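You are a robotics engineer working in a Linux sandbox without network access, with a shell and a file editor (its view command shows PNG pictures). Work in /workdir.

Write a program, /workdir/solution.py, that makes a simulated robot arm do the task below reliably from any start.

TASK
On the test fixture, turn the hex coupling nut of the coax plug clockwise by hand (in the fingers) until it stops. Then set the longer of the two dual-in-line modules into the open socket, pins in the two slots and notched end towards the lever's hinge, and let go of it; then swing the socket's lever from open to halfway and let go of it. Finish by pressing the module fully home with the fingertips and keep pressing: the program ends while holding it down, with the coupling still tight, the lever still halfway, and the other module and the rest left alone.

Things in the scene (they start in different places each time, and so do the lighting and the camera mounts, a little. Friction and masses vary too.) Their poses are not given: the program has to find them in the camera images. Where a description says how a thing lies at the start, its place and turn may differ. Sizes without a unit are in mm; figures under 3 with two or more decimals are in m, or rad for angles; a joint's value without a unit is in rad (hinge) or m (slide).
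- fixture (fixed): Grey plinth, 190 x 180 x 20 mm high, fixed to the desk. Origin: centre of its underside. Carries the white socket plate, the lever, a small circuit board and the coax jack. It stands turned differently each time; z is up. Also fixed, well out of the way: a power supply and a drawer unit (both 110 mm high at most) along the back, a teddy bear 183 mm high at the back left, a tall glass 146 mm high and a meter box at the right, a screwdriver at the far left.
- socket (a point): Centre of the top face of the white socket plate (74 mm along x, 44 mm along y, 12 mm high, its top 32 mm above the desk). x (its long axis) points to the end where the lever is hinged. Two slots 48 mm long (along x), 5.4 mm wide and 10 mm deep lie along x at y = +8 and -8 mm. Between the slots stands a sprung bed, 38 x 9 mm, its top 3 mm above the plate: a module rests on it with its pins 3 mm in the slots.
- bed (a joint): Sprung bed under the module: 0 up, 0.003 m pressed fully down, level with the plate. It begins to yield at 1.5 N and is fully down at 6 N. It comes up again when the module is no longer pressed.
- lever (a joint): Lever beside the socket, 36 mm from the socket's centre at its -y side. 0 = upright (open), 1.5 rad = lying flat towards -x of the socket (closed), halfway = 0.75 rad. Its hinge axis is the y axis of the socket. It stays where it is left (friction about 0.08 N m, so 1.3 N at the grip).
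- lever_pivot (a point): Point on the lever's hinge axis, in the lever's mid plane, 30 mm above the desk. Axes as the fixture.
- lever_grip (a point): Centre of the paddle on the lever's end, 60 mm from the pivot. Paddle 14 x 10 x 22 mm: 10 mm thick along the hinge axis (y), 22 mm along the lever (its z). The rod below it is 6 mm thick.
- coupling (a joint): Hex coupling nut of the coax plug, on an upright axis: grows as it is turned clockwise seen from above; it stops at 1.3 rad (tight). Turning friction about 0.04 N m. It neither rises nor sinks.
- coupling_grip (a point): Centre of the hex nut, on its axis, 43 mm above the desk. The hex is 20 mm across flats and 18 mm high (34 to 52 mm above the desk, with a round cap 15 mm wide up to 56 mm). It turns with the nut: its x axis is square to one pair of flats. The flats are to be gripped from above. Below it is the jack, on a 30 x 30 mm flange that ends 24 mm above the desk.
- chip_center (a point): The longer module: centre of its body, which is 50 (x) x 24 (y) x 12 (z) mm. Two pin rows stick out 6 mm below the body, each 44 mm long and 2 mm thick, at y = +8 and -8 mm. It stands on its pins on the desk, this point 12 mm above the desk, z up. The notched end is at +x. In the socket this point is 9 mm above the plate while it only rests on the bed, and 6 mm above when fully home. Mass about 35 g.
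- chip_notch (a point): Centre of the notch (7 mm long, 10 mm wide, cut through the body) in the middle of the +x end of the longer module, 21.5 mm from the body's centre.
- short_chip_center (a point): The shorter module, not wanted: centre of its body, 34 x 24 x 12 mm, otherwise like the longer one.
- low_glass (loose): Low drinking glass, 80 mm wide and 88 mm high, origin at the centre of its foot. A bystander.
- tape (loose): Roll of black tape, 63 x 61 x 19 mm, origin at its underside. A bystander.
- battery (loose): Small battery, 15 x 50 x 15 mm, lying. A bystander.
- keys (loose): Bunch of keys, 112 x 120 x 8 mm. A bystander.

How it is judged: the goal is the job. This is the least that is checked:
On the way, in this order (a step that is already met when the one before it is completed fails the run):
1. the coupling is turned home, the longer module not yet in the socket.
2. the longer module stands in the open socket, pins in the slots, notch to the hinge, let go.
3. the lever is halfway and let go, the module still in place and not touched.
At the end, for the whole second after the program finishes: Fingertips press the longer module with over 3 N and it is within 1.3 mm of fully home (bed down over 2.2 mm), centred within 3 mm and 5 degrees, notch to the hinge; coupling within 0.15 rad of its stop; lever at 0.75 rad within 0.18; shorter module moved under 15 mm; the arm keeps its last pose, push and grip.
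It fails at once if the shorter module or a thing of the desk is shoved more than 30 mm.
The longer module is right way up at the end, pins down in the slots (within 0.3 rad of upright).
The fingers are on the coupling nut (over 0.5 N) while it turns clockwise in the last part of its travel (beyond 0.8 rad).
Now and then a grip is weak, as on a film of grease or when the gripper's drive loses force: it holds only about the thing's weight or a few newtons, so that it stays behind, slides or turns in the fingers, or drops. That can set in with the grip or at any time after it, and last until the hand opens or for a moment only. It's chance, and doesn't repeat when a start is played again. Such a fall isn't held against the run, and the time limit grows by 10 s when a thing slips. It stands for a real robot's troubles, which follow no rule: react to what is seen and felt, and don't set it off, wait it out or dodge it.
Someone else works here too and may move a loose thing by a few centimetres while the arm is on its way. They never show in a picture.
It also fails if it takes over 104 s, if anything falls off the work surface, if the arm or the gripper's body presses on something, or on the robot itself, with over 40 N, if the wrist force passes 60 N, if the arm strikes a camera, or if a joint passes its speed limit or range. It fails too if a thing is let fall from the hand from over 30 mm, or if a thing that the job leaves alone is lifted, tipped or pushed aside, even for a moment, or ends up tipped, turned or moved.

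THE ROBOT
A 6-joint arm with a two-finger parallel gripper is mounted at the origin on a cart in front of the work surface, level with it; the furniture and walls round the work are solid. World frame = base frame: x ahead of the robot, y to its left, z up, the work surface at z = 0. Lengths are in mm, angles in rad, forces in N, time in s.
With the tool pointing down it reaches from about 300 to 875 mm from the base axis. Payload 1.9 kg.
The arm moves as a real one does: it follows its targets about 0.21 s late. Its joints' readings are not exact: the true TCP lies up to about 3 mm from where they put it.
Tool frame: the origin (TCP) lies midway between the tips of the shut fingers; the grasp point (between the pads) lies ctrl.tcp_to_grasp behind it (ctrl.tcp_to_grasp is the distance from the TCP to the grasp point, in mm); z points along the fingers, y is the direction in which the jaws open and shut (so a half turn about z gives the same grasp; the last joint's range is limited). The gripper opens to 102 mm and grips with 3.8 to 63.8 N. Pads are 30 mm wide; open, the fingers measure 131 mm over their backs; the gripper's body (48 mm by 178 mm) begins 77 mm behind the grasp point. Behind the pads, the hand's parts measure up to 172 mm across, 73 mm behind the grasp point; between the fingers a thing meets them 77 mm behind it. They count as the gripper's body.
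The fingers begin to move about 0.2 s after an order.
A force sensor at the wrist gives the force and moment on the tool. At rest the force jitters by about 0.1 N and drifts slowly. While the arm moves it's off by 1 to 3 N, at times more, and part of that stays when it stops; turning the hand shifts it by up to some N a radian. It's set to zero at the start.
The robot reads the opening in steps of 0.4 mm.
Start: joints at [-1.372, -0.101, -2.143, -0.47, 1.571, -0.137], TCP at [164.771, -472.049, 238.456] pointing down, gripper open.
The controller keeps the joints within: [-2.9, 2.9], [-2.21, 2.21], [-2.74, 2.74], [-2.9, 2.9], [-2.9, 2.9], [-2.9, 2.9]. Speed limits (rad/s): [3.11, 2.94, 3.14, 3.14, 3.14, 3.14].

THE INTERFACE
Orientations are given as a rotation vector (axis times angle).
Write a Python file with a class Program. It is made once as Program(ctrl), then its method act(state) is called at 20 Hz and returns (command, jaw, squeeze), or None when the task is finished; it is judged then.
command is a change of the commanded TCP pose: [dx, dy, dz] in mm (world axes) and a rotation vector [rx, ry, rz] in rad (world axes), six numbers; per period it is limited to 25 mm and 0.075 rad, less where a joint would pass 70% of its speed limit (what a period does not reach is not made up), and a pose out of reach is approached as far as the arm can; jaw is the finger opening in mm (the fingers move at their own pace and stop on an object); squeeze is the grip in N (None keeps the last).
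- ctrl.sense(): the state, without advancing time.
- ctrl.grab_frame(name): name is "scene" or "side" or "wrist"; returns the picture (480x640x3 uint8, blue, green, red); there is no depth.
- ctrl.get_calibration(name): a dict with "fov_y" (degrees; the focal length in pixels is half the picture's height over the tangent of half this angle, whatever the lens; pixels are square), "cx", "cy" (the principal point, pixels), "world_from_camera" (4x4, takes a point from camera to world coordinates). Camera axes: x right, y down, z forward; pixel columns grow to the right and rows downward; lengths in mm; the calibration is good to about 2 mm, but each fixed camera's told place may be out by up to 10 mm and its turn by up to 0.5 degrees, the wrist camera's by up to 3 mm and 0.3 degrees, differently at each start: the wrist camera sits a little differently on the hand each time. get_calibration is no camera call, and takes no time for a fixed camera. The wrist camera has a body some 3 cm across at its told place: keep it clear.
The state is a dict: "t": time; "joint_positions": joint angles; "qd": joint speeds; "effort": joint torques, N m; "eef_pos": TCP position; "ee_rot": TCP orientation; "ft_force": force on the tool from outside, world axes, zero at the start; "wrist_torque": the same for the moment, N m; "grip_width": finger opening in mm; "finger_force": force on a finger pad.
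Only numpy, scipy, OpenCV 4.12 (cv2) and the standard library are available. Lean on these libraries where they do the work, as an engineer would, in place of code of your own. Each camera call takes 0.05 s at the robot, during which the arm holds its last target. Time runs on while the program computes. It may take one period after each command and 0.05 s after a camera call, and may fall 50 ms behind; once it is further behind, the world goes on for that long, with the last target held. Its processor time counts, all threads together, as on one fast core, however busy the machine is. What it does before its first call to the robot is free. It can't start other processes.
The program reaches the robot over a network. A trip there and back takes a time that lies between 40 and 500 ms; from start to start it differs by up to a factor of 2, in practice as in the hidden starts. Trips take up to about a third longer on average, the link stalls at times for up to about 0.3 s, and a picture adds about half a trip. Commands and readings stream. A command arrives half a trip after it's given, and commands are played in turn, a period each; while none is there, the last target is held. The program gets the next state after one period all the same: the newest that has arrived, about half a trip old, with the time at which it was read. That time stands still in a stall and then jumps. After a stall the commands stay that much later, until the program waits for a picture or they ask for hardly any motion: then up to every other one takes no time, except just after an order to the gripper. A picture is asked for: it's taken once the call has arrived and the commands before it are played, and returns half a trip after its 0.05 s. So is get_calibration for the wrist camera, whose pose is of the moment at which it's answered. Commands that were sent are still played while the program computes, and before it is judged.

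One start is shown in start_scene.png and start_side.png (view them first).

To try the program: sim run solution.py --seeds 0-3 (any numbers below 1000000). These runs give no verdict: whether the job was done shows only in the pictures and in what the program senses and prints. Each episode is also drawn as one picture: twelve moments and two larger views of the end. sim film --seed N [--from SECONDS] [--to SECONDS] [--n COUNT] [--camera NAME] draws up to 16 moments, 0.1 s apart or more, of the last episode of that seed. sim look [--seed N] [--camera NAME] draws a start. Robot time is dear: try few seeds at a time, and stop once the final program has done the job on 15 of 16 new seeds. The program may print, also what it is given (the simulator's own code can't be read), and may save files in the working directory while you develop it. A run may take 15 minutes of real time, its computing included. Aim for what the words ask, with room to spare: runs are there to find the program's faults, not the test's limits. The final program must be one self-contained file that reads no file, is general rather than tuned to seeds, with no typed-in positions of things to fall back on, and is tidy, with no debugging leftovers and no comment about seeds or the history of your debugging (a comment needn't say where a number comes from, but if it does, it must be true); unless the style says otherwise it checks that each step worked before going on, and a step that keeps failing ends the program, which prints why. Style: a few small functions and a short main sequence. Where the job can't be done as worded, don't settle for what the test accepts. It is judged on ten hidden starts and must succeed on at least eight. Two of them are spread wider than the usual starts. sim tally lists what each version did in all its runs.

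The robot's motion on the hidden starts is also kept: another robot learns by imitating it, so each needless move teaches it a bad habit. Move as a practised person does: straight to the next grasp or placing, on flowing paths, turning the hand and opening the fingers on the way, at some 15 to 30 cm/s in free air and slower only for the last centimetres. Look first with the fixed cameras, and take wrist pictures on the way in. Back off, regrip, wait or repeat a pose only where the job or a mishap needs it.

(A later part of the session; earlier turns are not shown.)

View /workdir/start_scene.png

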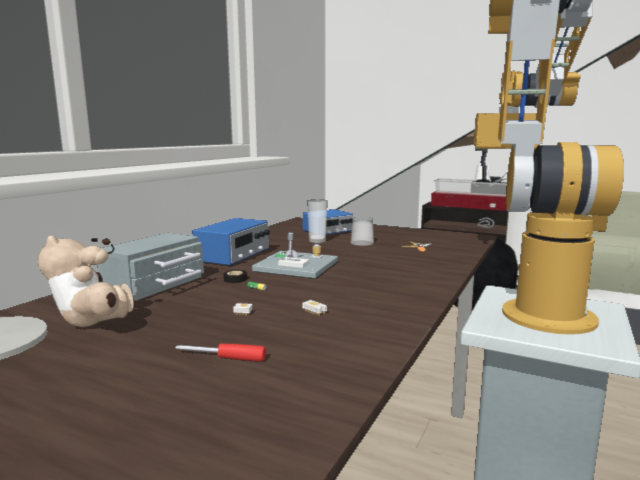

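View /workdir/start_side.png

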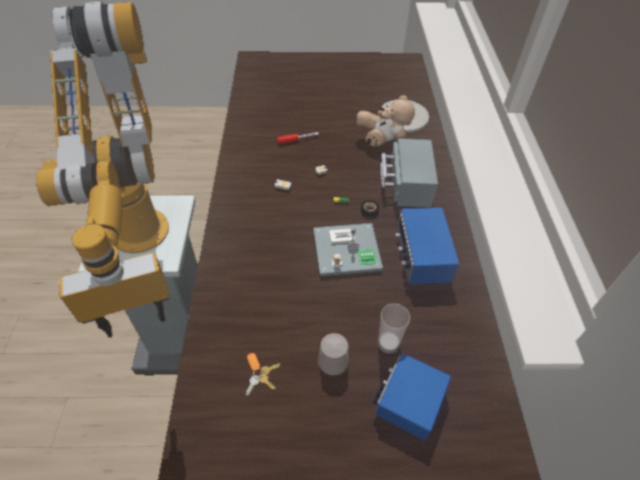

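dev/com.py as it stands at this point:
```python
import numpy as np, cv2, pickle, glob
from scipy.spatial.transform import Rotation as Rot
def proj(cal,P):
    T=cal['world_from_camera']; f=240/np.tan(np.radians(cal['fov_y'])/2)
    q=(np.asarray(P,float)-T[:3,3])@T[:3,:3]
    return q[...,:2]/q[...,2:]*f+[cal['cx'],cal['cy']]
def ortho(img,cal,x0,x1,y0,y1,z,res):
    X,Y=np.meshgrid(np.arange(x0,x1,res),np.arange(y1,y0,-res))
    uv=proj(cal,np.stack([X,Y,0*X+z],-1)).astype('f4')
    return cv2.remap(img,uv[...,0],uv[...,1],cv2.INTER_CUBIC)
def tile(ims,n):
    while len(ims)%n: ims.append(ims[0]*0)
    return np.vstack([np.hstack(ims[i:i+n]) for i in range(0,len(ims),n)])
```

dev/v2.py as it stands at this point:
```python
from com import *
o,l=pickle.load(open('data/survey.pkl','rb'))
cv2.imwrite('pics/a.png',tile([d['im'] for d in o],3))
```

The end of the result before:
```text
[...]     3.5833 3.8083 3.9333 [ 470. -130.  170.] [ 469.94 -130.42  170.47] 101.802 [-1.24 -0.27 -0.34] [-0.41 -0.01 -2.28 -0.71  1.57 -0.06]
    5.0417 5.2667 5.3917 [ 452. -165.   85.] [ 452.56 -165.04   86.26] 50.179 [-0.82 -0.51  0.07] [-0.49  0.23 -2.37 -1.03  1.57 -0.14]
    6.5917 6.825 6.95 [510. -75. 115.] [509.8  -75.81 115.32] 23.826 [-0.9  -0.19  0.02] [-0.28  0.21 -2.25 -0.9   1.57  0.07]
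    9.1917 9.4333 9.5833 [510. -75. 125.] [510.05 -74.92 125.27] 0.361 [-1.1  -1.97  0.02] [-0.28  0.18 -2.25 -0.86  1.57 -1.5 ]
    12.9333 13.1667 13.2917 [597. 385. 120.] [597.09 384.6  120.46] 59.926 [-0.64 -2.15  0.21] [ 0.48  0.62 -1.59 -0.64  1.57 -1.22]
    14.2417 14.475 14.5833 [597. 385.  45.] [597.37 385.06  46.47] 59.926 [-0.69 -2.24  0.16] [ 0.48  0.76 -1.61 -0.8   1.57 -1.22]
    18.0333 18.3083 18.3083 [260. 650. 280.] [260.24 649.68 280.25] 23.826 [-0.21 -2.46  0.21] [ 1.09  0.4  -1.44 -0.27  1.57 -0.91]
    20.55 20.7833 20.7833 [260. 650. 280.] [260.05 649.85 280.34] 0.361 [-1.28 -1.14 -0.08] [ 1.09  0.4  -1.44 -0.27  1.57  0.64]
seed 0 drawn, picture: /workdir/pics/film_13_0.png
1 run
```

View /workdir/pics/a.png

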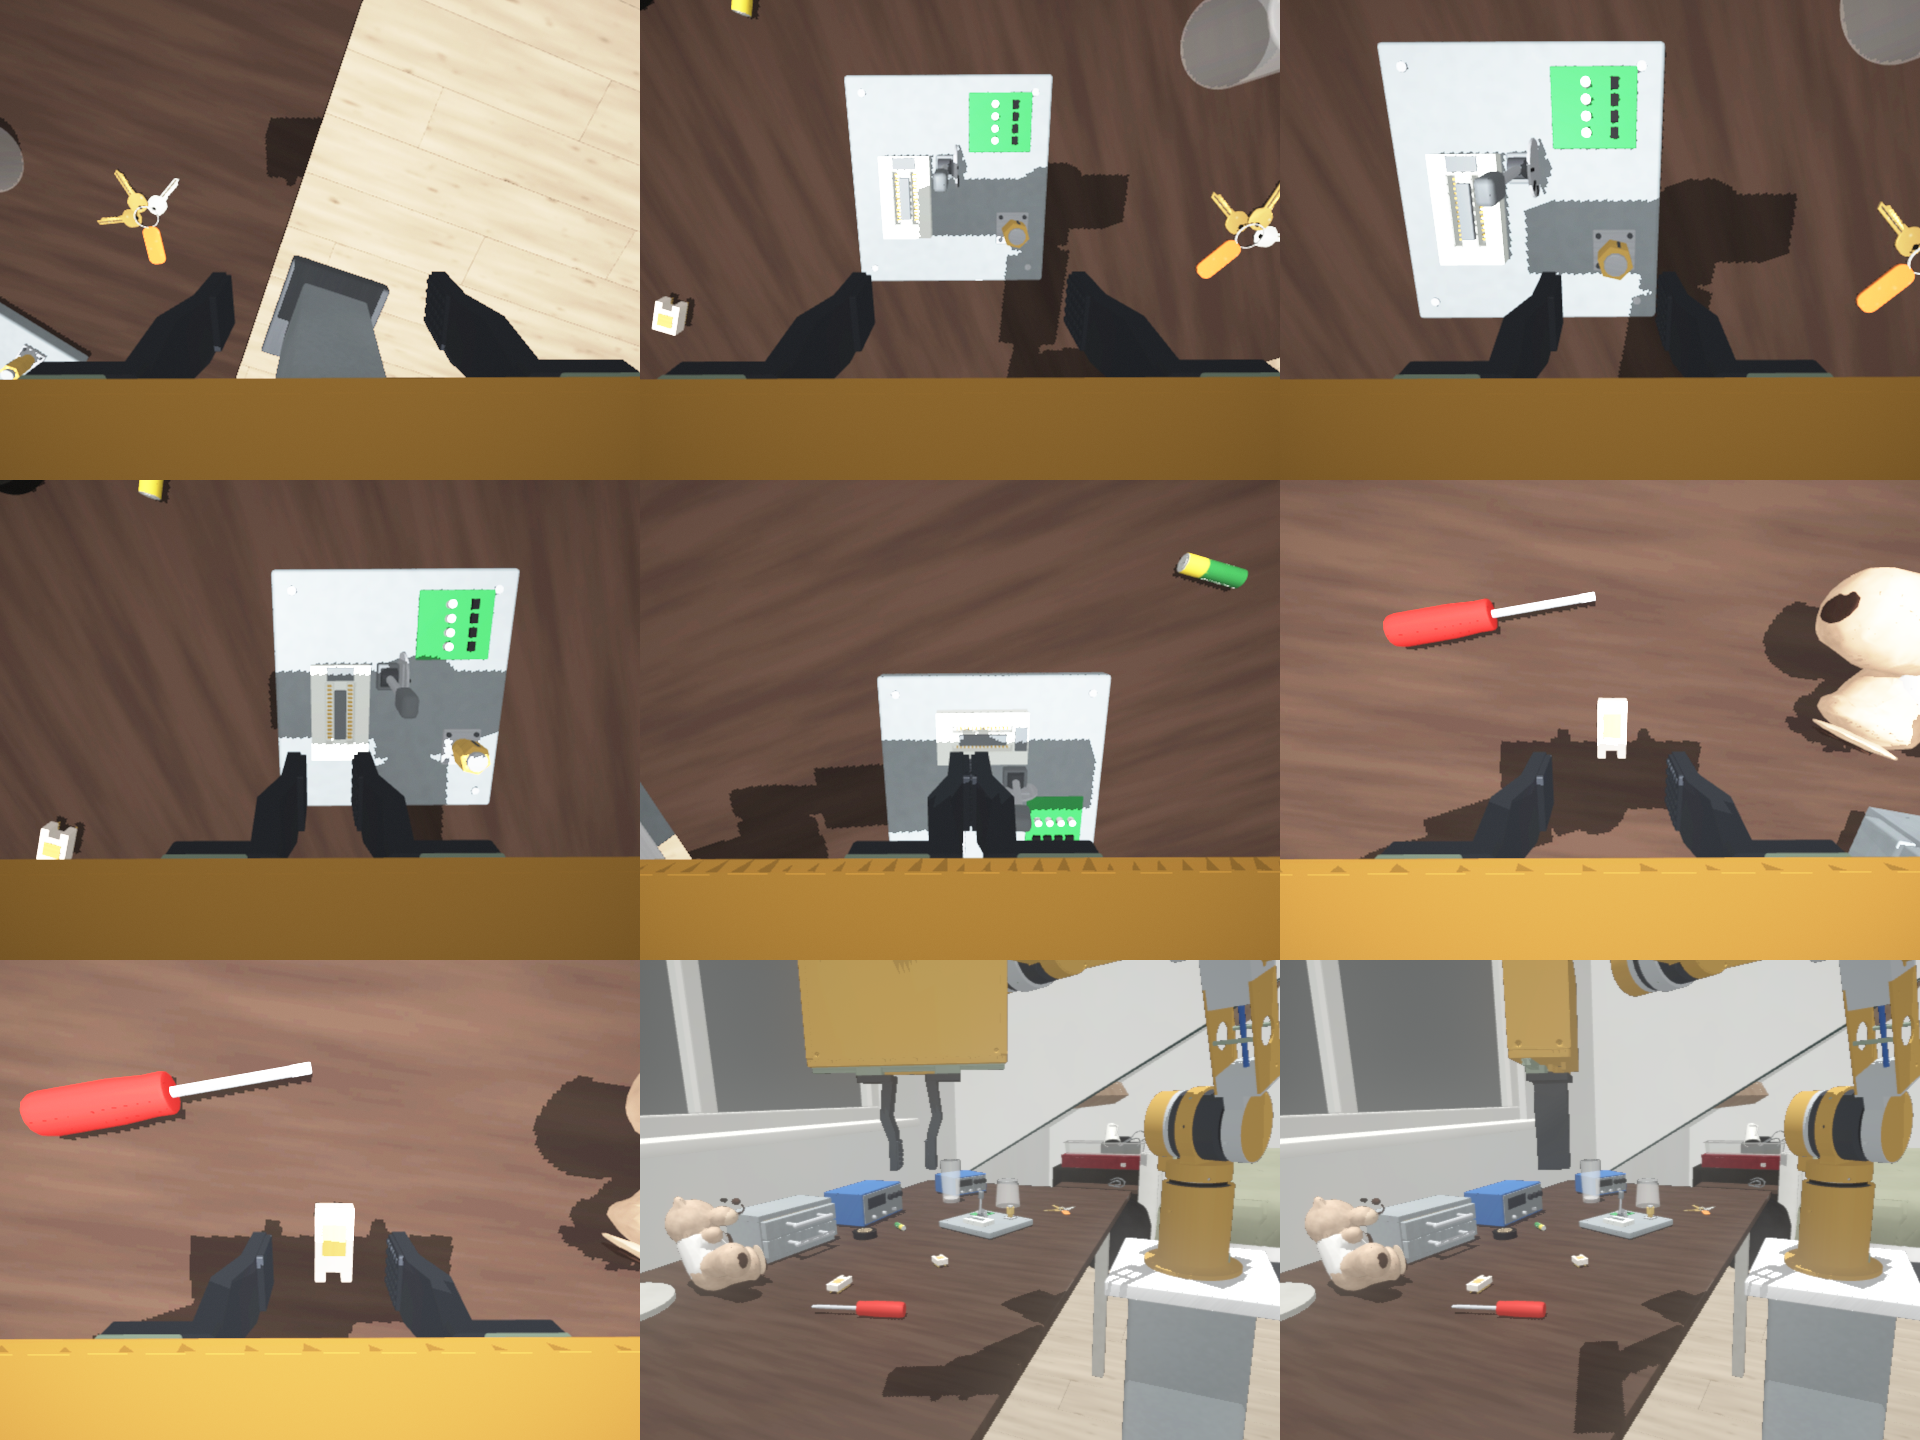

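```bash
cd /workdir; cat > dev/v2.py <<'E'
from com import *
o,l=pickle.load(open('data/survey.pkl','rb'))
def z(i,x,y,w=160,h=160,k=4): return cv2.resize(o[i]['im'][y:y+h,x:x+w],None,fx=k,fy=k,interpolation=cv2.INTER_CUBIC)
cv2.imwrite('pics/a.png',tile([z(1,230,120),z(2,130,125),z(2,250,195),z(3,290,160),z(6,250,220),z(7,200,80)],3))
for st,p in l[60:105]: print(round(st['t'],2),p.round(1),st['eef_pos'].round(1),st['grip_width'])
E
python3 dev/v2.py
```

View /workdir/pics/a.png

```text
3.28 [ 470. -130.  170.] [ 466.4 -133.9  170.9] 101.802
3.33 [ 470. -130.  170.] [ 467.6 -132.6  170.7] 101.802
3.38 [ 470. -130.  170.] [ 468.4 -131.9  170.6] 101.802
3.43 [ 470. -130.  170.] [ 468.9 -131.4  170.6] 101.802
3.48 [ 470. -130.  170.] [ 469.3 -131.1  170.6] 101.802
3.54 [ 470. -130.  170.] [ 469.5 -131.   170.7] 101.802
3.58 [ 470. -130.  170.] [ 469.7 -130.8  170.7] 101.802
3.99 [ 469.6 -130.7  168.3] [ 470.  -130.2  170.4] 101.802
4.04 [ 468.7 -132.6  163.7] [ 470.  -130.2  170.4] 101.802
4.09 [ 467.2 -135.5  156.7] [ 470.  -130.2  170.4] 101.802
4.15 [ 465.3 -139.1  148. ] [ 470.1 -130.2  170.4] 101.802
4.19 [ 463.2 -143.2  138. ] [ 470.5 -130.4  170.5] 101.802
4.24 [ 461.  -147.5  127.5] [ 471.  -130.8  170.1] 101.802
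4.29 [ 458.8 -151.8  117. ] [ 471.  -131.9  167.9] 98.553
4.33 [ 456.7 -155.9  107. ] [ 470.4 -133.3  164.4] 89.889
4.39 [ 454.8 -159.5   98.3] [ 468.9 -136.1  157.3] 74.366
4.44 [ 453.3 -162.4   91.3] [ 467.3 -139.1  149.9] 60.287
4.5 [ 452.4 -164.3   86.7] [ 465.4 -143.1  140.1] 53.06699999999999
4.54 [ 452. -165.   85.] [ 463.8 -146.2  132.5] 51.262
4.59 [ 452. -165.   85.] [ 461.6 -149.9  123. ] 50.54
4.64 [ 452. -165.   85.] [ 459.4 -153.5  113.6] 50.179
4.7 [ 452. -165.   85.] [ 456.8 -157.   103.6] 50.179
4.74 [ 452. -165.   85.] [ 455.1 -159.1   97.6] 50.179
4.79 [ 452. -165.   85.] [ 453.5 -160.9   92.2] 50.179
4.84 [ 452. -165.   85.] [ 452.6 -162.2   88.9] 50.179
4.9 [ 452. -165.   85.] [ 452.4 -163.2   87.2] 50.179
4.94 [ 452. -165.   85.] [ 452.5 -163.8   86.9] 50.179
5.0 [ 452. -165.   85.] [ 452.8 -164.4   87.1] 50.179
5.04 [ 452. -165.   85.] [ 453.  -164.7   87.2] 50.179
5.45 [ 452.8 -163.7   85.4] [ 452.2 -165.1   85.7] 50.179
5.49 [ 455.2 -160.    86.7] [ 452.2 -165.2   85.6] 50.179
5.55 [ 458.8 -154.4   88.5] [ 452.2 -165.2   85.5] 50.179
5.59 [ 463.5 -147.2   90.9] [ 452.1 -165.2   85.5] 50.179
5.64 [ 468.9 -138.8   93.7] [ 452.2 -165.1   85.5] 50.179
5.69 [ 474.8 -129.6   96.8] [ 452.4 -164.4   85.5] 50.179
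5.74 [ 481. -120.  100.] [ 453.3 -162.2   85.6] 46.569
5.8 [ 487.2 -110.4  103.2] [ 455.9 -158.    86.7] 33.934
5.84 [ 493.1 -101.2  106.3] [ 458.8 -154.    88.2] 28.157999999999998
5.89 [498.5 -92.8 109.1] [ 463.1 -147.9   90.5] 25.27
5.95 [503.2 -85.6 111.5] [ 468.9 -139.5   93.7] 24.548000000000002
6.0 [506.8 -80.  113.3] [ 474.4 -131.4   96.6] 24.187
6.04 [509.2 -76.3 114.6] [ 479.1 -124.3   99. ] 24.187
6.09 [510. -75. 115.] [ 484.8 -115.6  102. ] 24.187
6.14 [510. -75. 115.] [ 490.3 -107.1  104.9] 24.187
6.19 [510. -75. 115.] [495.4 -99.  107.6] 23.826
```

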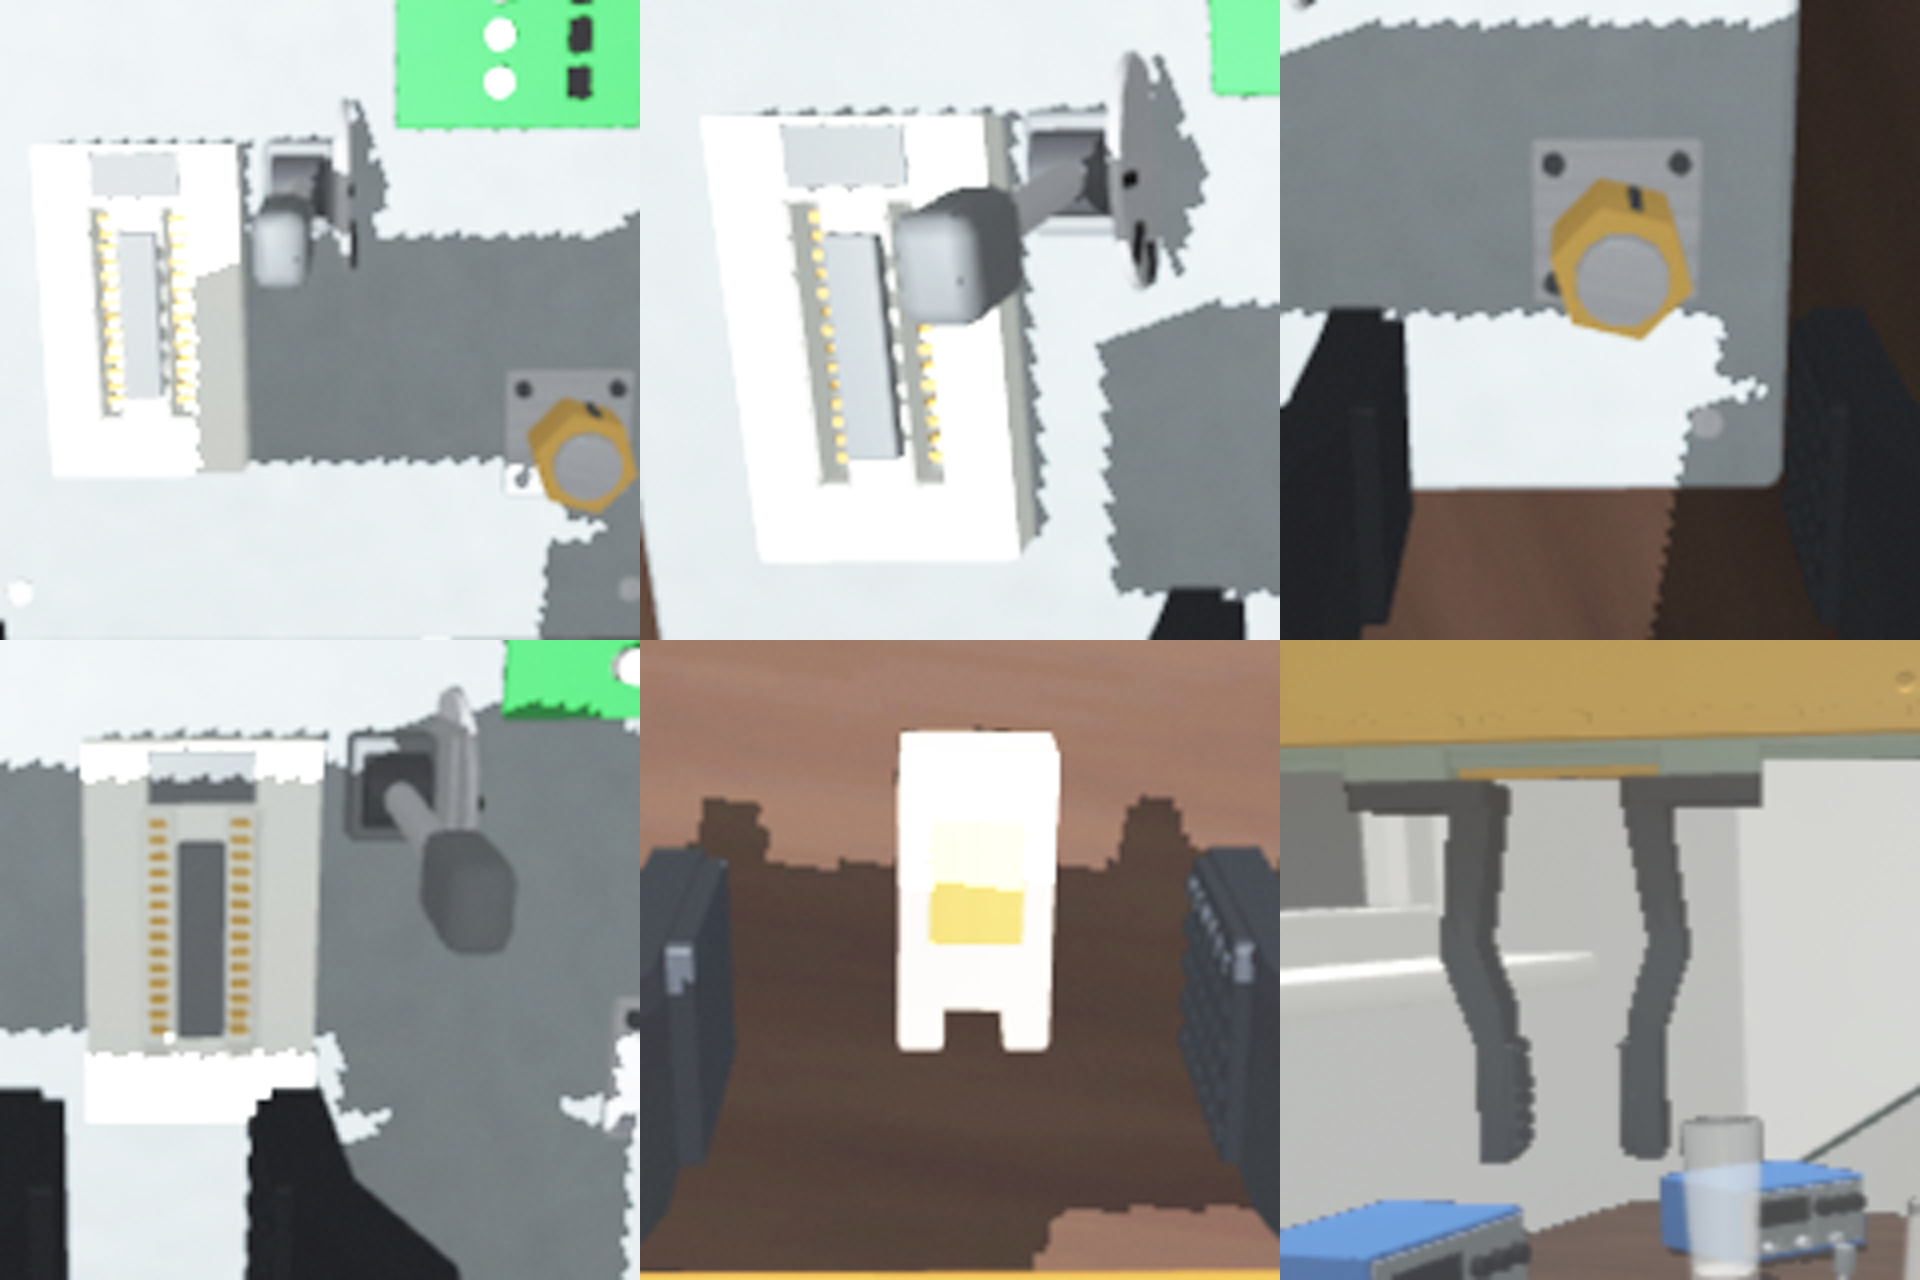

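```bash
cd /workdir; cat > dev/v3.py <<'E'
from com import *
D=[pickle.load(open(f,'rb')) for f in sorted(glob.glob('data/snap*'))]
d=D[0]; T=np.eye(4); T[:3,:3]=Rot.from_rotvec(d['st']['ee_rot']).as_matrix(); T[:3,3]=d['st']['eef_pos']
print((np.linalg.inv(T)@d['wrist_cal']['world_from_camera']).round(3))
ims=[]
for d in D[:8]:
    im=d['wrist'].copy()
    g=(255*(im/255.)**.5).astype('u1')
    for sg,x in((-1,180),(1,400)):
        c=cv2.resize(g[255:355,x:x+75],None,fx=6,fy=6,interpolation=cv2.INTER_CUBIC)
        P=np.array([[a,sg*(50.9+b),z] for a in(15,-15) for b in (0,8) for z in (0,-23)])@T[:3,:3].T+T[:3,3]
        for u in proj(d['wrist_cal'],P): cv2.circle(c,tuple(((u-[x,255]+.5)*6).astype(int).tolist()),3,(0,0,255),-1)
        ims.append(c)
cv2.imwrite('pics/a.png',tile(ims[:12],4))
E
python3 dev/v3.py
```

View /workdir/pics/a.png

```text
[[-1.00000e-03 -9.62000e-01 -2.72000e-01  7.91510e+01]
 [ 1.00000e+00 -1.00000e-03 -0.00000e+00 -3.10000e-02]
 [-0.00000e+00 -2.72000e-01  9.62000e-01 -1.70449e+02]
 [ 0.00000e+00  0.00000e+00  0.00000e+00  1.00000e+00]]
```

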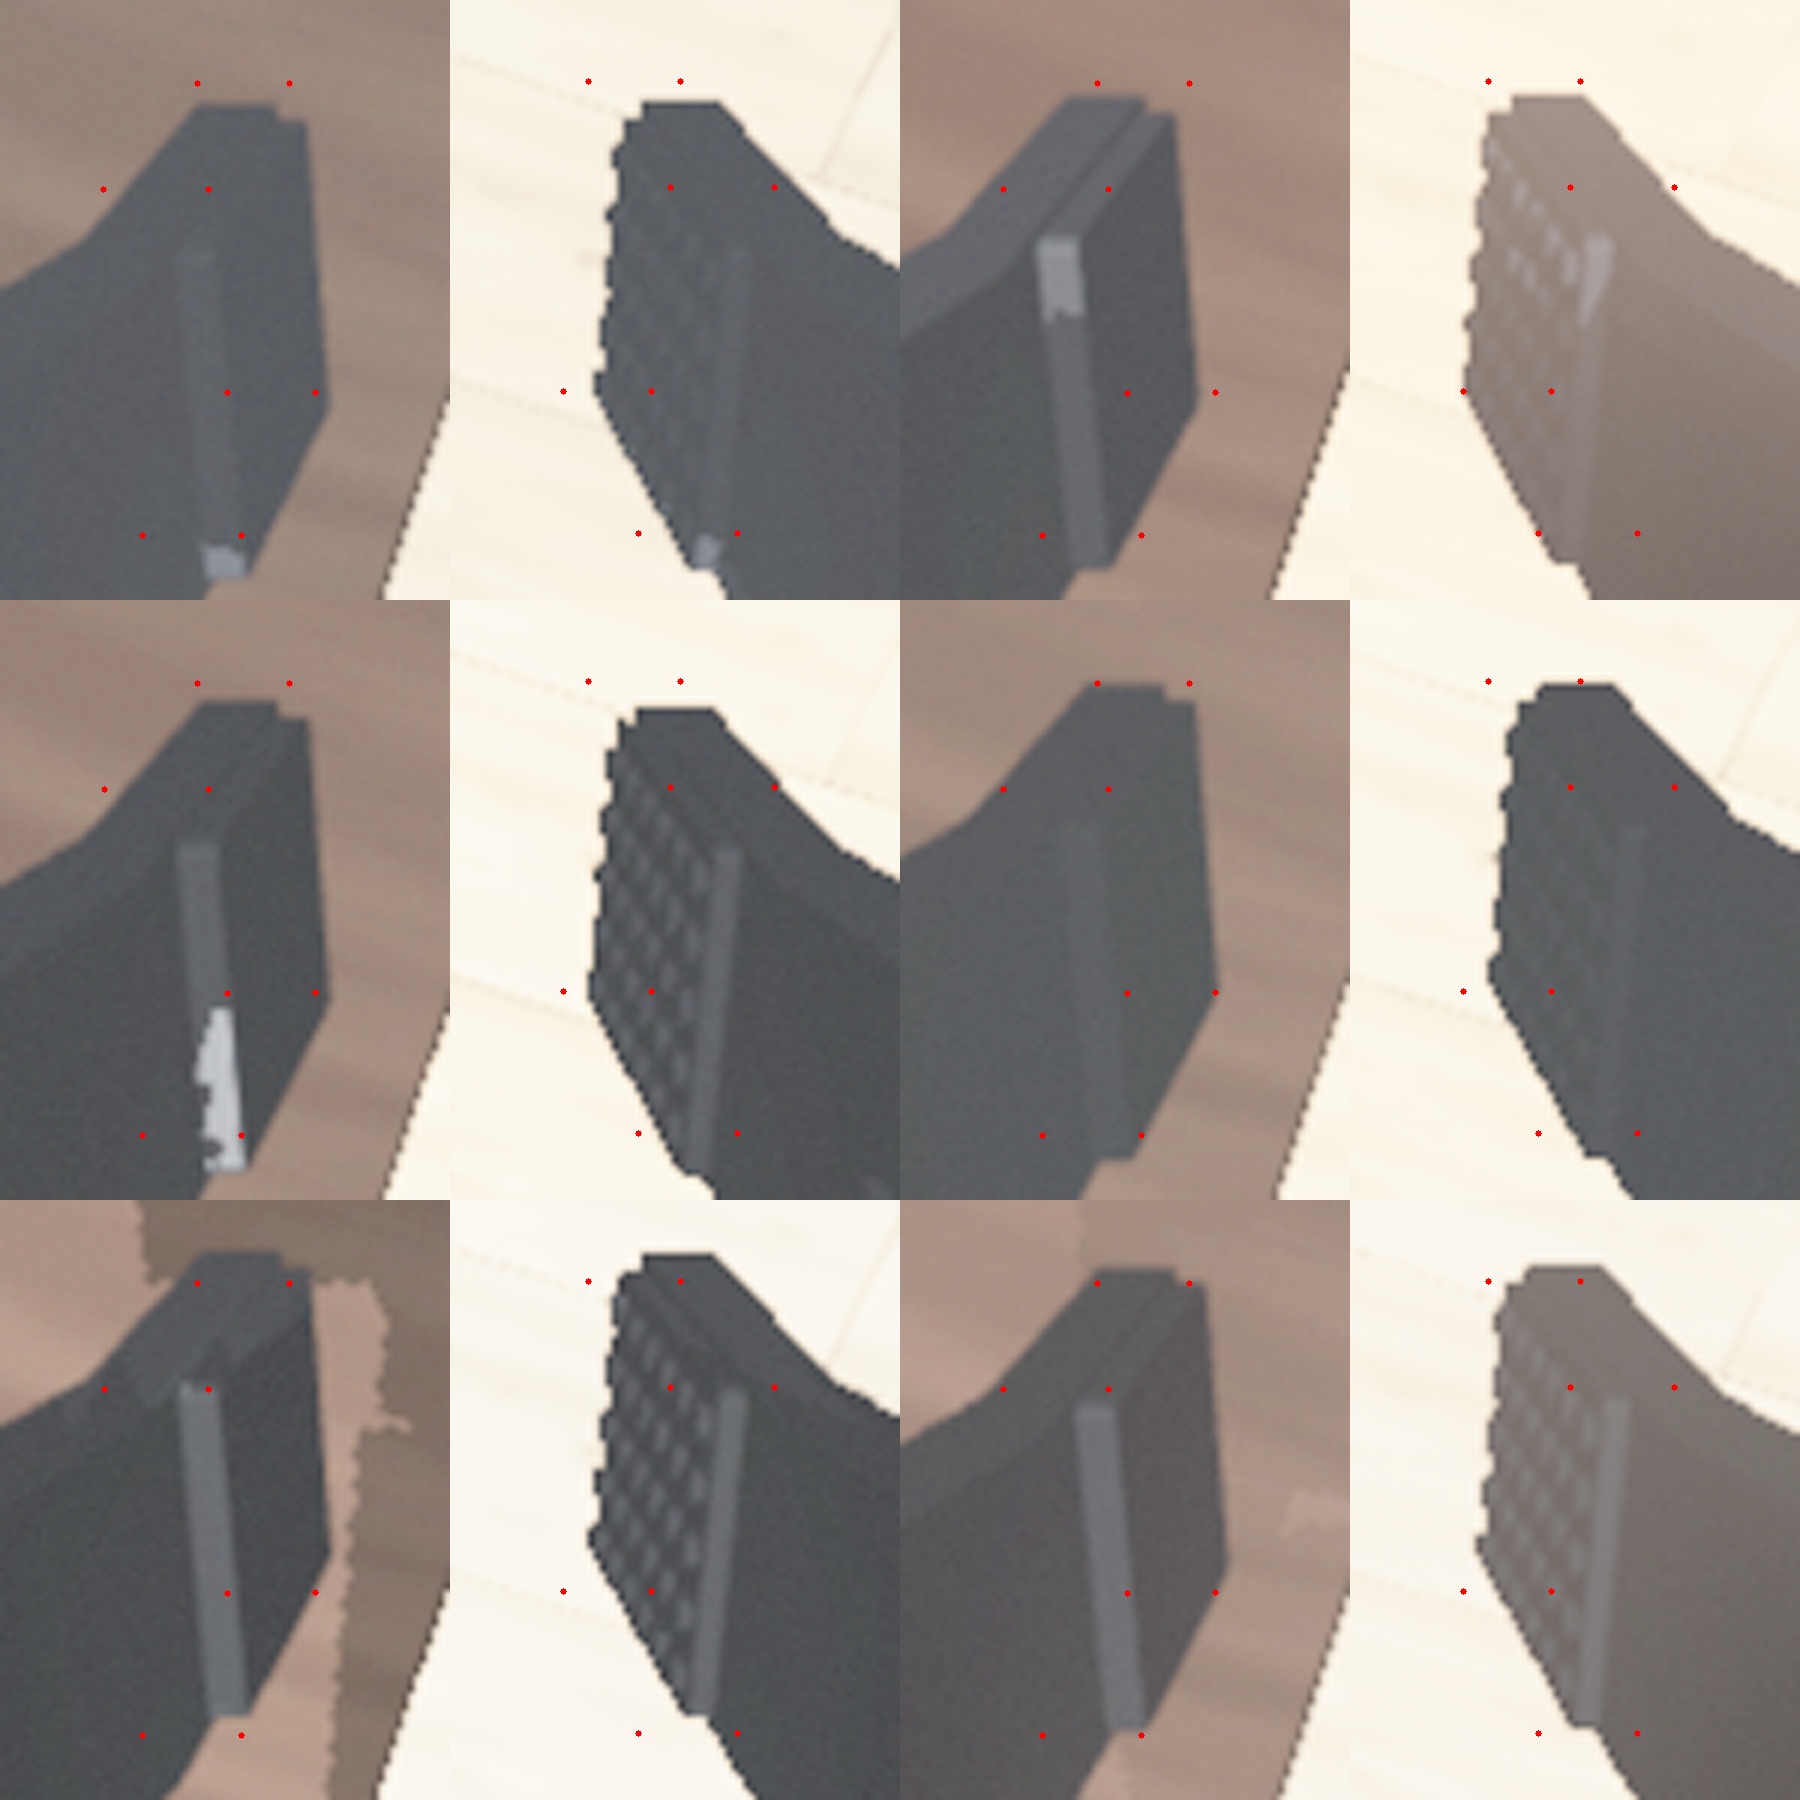

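```bash
cd /workdir; cat > dev/vis.py <<'E'
import itertools
import cv2
import numpy as np
from scipy.ndimage import gaussian_filter1d, map_coordinates
from scipy.optimize import least_squares
from scipy.spatial.transform import Rotation as Rot

def frame(pos, rotvec):
    T = np.eye(4)
    T[:3, :3], T[:3, 3] = Rot.from_rotvec(rotvec).as_matrix(), pos
    return T

def place(pose, points):
    """World coordinates of points given on a thing whose pose is (x, y, z, yaw)."""
    c, s = np.cos(pose[3]), np.sin(pose[3])
    return np.asarray(points, float) @ np.array([[c, s, 0], [-s, c, 0], [0, 0, 1]]) + pose[:3]

def box(x, y, z0, z1):
    return np.array(list(itertools.product((-x / 2, x / 2), (-y / 2, y / 2), (z0, z1))))

class View:
    def __init__(self, image, calib, pose):
        self.image, self.pose = image.astype(np.float32), pose
        self.focal = image.shape[0] / 2 / np.tan(np.radians(calib["fov_y"]) / 2)
        self.centre = np.array([calib["cx"], calib["cy"]]) - 0.5
    def pixels(self, points):
        q = (points - self.pose[:3, 3]) @ self.pose[:3, :3]
        return q[..., :2] / q[..., 2:] * self.focal + self.centre
    def on_plane(self, pixel, z):
        ray = self.pose[:3, :3] @ np.r_[(pixel - self.centre) / self.focal, 1]
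        return self.pose[:3, 3] + ray * (z - self.pose[2, 3]) / ray[2]
    def outline(self, corners):
        hull = cv2.convexHull(self.pixels(corners).astype(np.float32), returnPoints=False).ravel()
        return np.c_[hull, np.roll(hull, -1)]

def sample(grey, uv):
    return map_coordinates(grey, [uv[..., 1], uv[..., 0]], order=1, mode="nearest")

def fit_edges(view, grey, model, guess, reaches, edges=None, floor=10, dbg=None):
    params = np.array(guess, float)
    for reach in reaches:
        pairs = view.outline(model(params)) if edges is None else edges
        ends = view.pixels(model(params))[pairs]
        counts = (np.linalg.norm(ends[:, 1] - ends[:, 0], axis=1) / 2).clip(1, 40).astype(int)
        which = np.repeat(np.arange(len(pairs)), counts)
        along = np.concatenate([(np.arange(n) + 1) / (n + 1) for n in counts])[:, None]
        def normals(e):
            d = e[:, 1] - e[:, 0]
            return (np.c_[-d[:, 1], d[:, 0]] / np.linalg.norm(d, axis=1)[:, None])[which]
        base, inward = ends[which, 0] * (1 - along) + ends[which, 1] * along, normals(ends)
        steps = np.arange(-reach - 2, reach + 2.01, 0.25)
        slope = 4*gaussian_filter1d(sample(grey, base[:, None] + inward[:, None] * steps[:, None]), 3, order=1)[:, 8:-8]
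        found = base + inward * steps[8:-8][slope.argmax(1)][:, None]
        seen = slope.max(1) > floor
        def misfit(p):
            e = view.pixels(model(p))[pairs]
            return ((found - e[which, 0]) * normals(e)).sum(1) * seen
        params = least_squares(misfit, params, loss="cauchy", f_scale=max(reach / 5,.4), x_scale="jac", xtol=1e-4, ftol=1e-4, max_nfev=20).x
    if dbg is not None: dbg.append((found[seen],misfit(params)[seen],which[seen]))
    return params, np.mean(seen & (abs(misfit(params)) < 1))
E
cat > dev/v4.py <<'E'
from com import *
from vis import *
import time
D=[pickle.load(open(f,'rb')) for f in sorted(glob.glob('data/snap*'))]
def fingers(w):
    h=w/2
    L=np.array([[15,h+8.5,-20],[15,h+8.5,0],[15,h+3,0],[13,h,-1],[-14,h,-1],[-14,h,-22]])
    return np.vstack([L,L*[1,-1,1]])
E=np.array([[0,1],[1,2],[3,4],[4,5]]); E=np.vstack([E[:,::-1],E+6])
cal=[]
for d in D:
    T=frame(d['st']['eef_pos'],d['st']['ee_rot']); M=np.linalg.inv(T)@d['wrist_cal']['world_from_camera']
    v=View(d['wrist'],d['wrist_cal'],M); g=-np.log(v.image[...,2]+10)*100
    F=fingers(d['st']['grip_width']); db=[]; t=time.time()
    for EE in (E,E[:,::-1]):
        p,q=fit_edges(v,g,lambda p:place(p,F),[0,0,0,0],(10,4,2),EE,floor=4,dbg=db)
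        if q>.5: print(EE is E,p.round(3),round(q,2),[round(np.median(db[-1][1][db[-1][2]==k]),2) for k in range(8)]); cal.append(frame(p[:3],[0,0,p[3]]))
print(time.time()-t)
o,l=pickle.load(open('data/survey.pkl','rb'))
ims=[]
for i in (1,2,3,4):
    d=o[i]; T=frame(d['st']['eef_pos'],d['st']['ee_rot'])
    v=View(d['im'],d['cal'],T@np.linalg.inv(cal[0])@M)
    g=np.minimum(v.image[...,0],130)
    p,q=fit_edges(v,g,lambda p:place(p,box(190,180,0,20)),[512,-123,0,-.35],(30,10,4,2),dbg=db)
    print(p.round(3),q,[np.median(db[-1][1][db[-1][2]==k]).round(2) for k in set(db[-1][2])],db[-1][1].std())
    for z in (32,52,101):
        X,Y=np.meshgrid(np.arange(-100,100,1/3),np.arange(80,-80,-1/3))
        uv=v.pixels(place(p,np.stack([X,Y,0*X+z],-1))).astype('f4')
        im=cv2.remap(d['im'],uv[...,0],uv[...,1],cv2.INTER_CUBIC)
        im[::30,::3]=(0,0,255); im[::3,::30]=(0,0,255); im[240]=255,0,0; im[:,300]=255,0,0
        ims.append(im)
cv2.imwrite('pics/a.png',tile(ims,3))
E
python3 dev/v4.py | sed 's/np.float64//g'
```

View /workdir/pics/a.png

```text
True [-1.157e+00  2.369e+00 -2.397e+00 -1.000e-03] 0.87 [(0.09), (0.17), (-0.11), (0.61), (-1.17), (0.26), (-0.02), (0.11)]
True [-0.661 -0.452 -1.885 -0.   ] 0.9 [(-0.01), (0.4), (-0.33), (0.48), (-1.11), (0.14), (0.04), (0.1)]
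True [-1.698  2.139 -1.203  0.007] 0.84 [(0.16), (0.21), (-0.38), (0.69), (-1.09), (0.41), (-0.01), (0.05)]
True [ 6.540e-01  1.556e+00 -2.606e+00  1.000e-03] 0.88 [(0.28), (0.12), (-0.02), (0.56), (-1.1), (0.33), (-0.03), (0.07)]
True [ 2.666  2.332 -0.229  0.004] 0.93 [(0.19), (0.09), (-0.09), (0.4), (-1.12), (0.41), (-0.17), (0.1)]
True [ 9.910e-01  1.641e+00  7.680e-01 -1.000e-03] 0.89 [(0.17), (0.22), (-0.4), (0.54), (-1.14), (0.35), (0.01), (0.11)]
True [ 4.050e-01  2.399e+00 -3.599e+00 -1.000e-03] 0.88 [(0.3), (0.11), (-0.04), (0.54), (-1.09), (0.37), (-0.01), (0.06)]
True [ 0.384  0.821 -2.189 -0.   ] 0.91 [(0.33), (0.08), (-0.1), (0.52), (-0.97), (0.44), (0.03), (0.07)]
True [ 0.634  2.855 -2.066  0.003] 0.89 [(0.06), (0.36), (-0.06), (0.54), (-1.32), (0.42), (0.0), (0.05)]
True [-0.227  0.703 -2.212  0.008] 0.86 [(0.12), (0.19), (-0.34), (0.6), (-1.11), (0.44), (0.02), (0.06)]
True [-1.269e+00 -3.910e-01  1.600e-02  1.000e-03] 0.86 [(0.14), (0.62), (-0.49), (0.7), (-1.34), (0.12), (-0.0), (0.06)]
True [-1.963  2.684 -0.575  0.007] 0.84 [(0.2), (0.2), (-0.31), (0.64), (-1.36), (0.17), (0.02), (0.05)]
0.028135299682617188
[ 5.13125e+02 -1.28958e+02 -5.48200e+00 -3.47000e-01] 0.9875 [(-0.01), (-0.23), (0.04), (-0.0)] 0.22258757244837327
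[ 5.13271e+02 -1.29431e+02 -5.67800e+00 -3.48000e-01] 0.9375 [(0.02), (0.01), (0.0), (-0.0)] 0.3179272228386045
[ 5.12985e+02 -1.29123e+02 -5.68900e+00 -3.46000e-01] 0.875 [(0.25), (-0.32), (0.18), (-0.09)] 0.34081230337027435
[ 5.12244e+02 -1.32057e+02 -5.68200e+00 -3.44000e-01] 0.7083333333333334 [(-0.01), (-0.02), (0.23), (-0.01), (-0.01)] 0.17291672478548567
```

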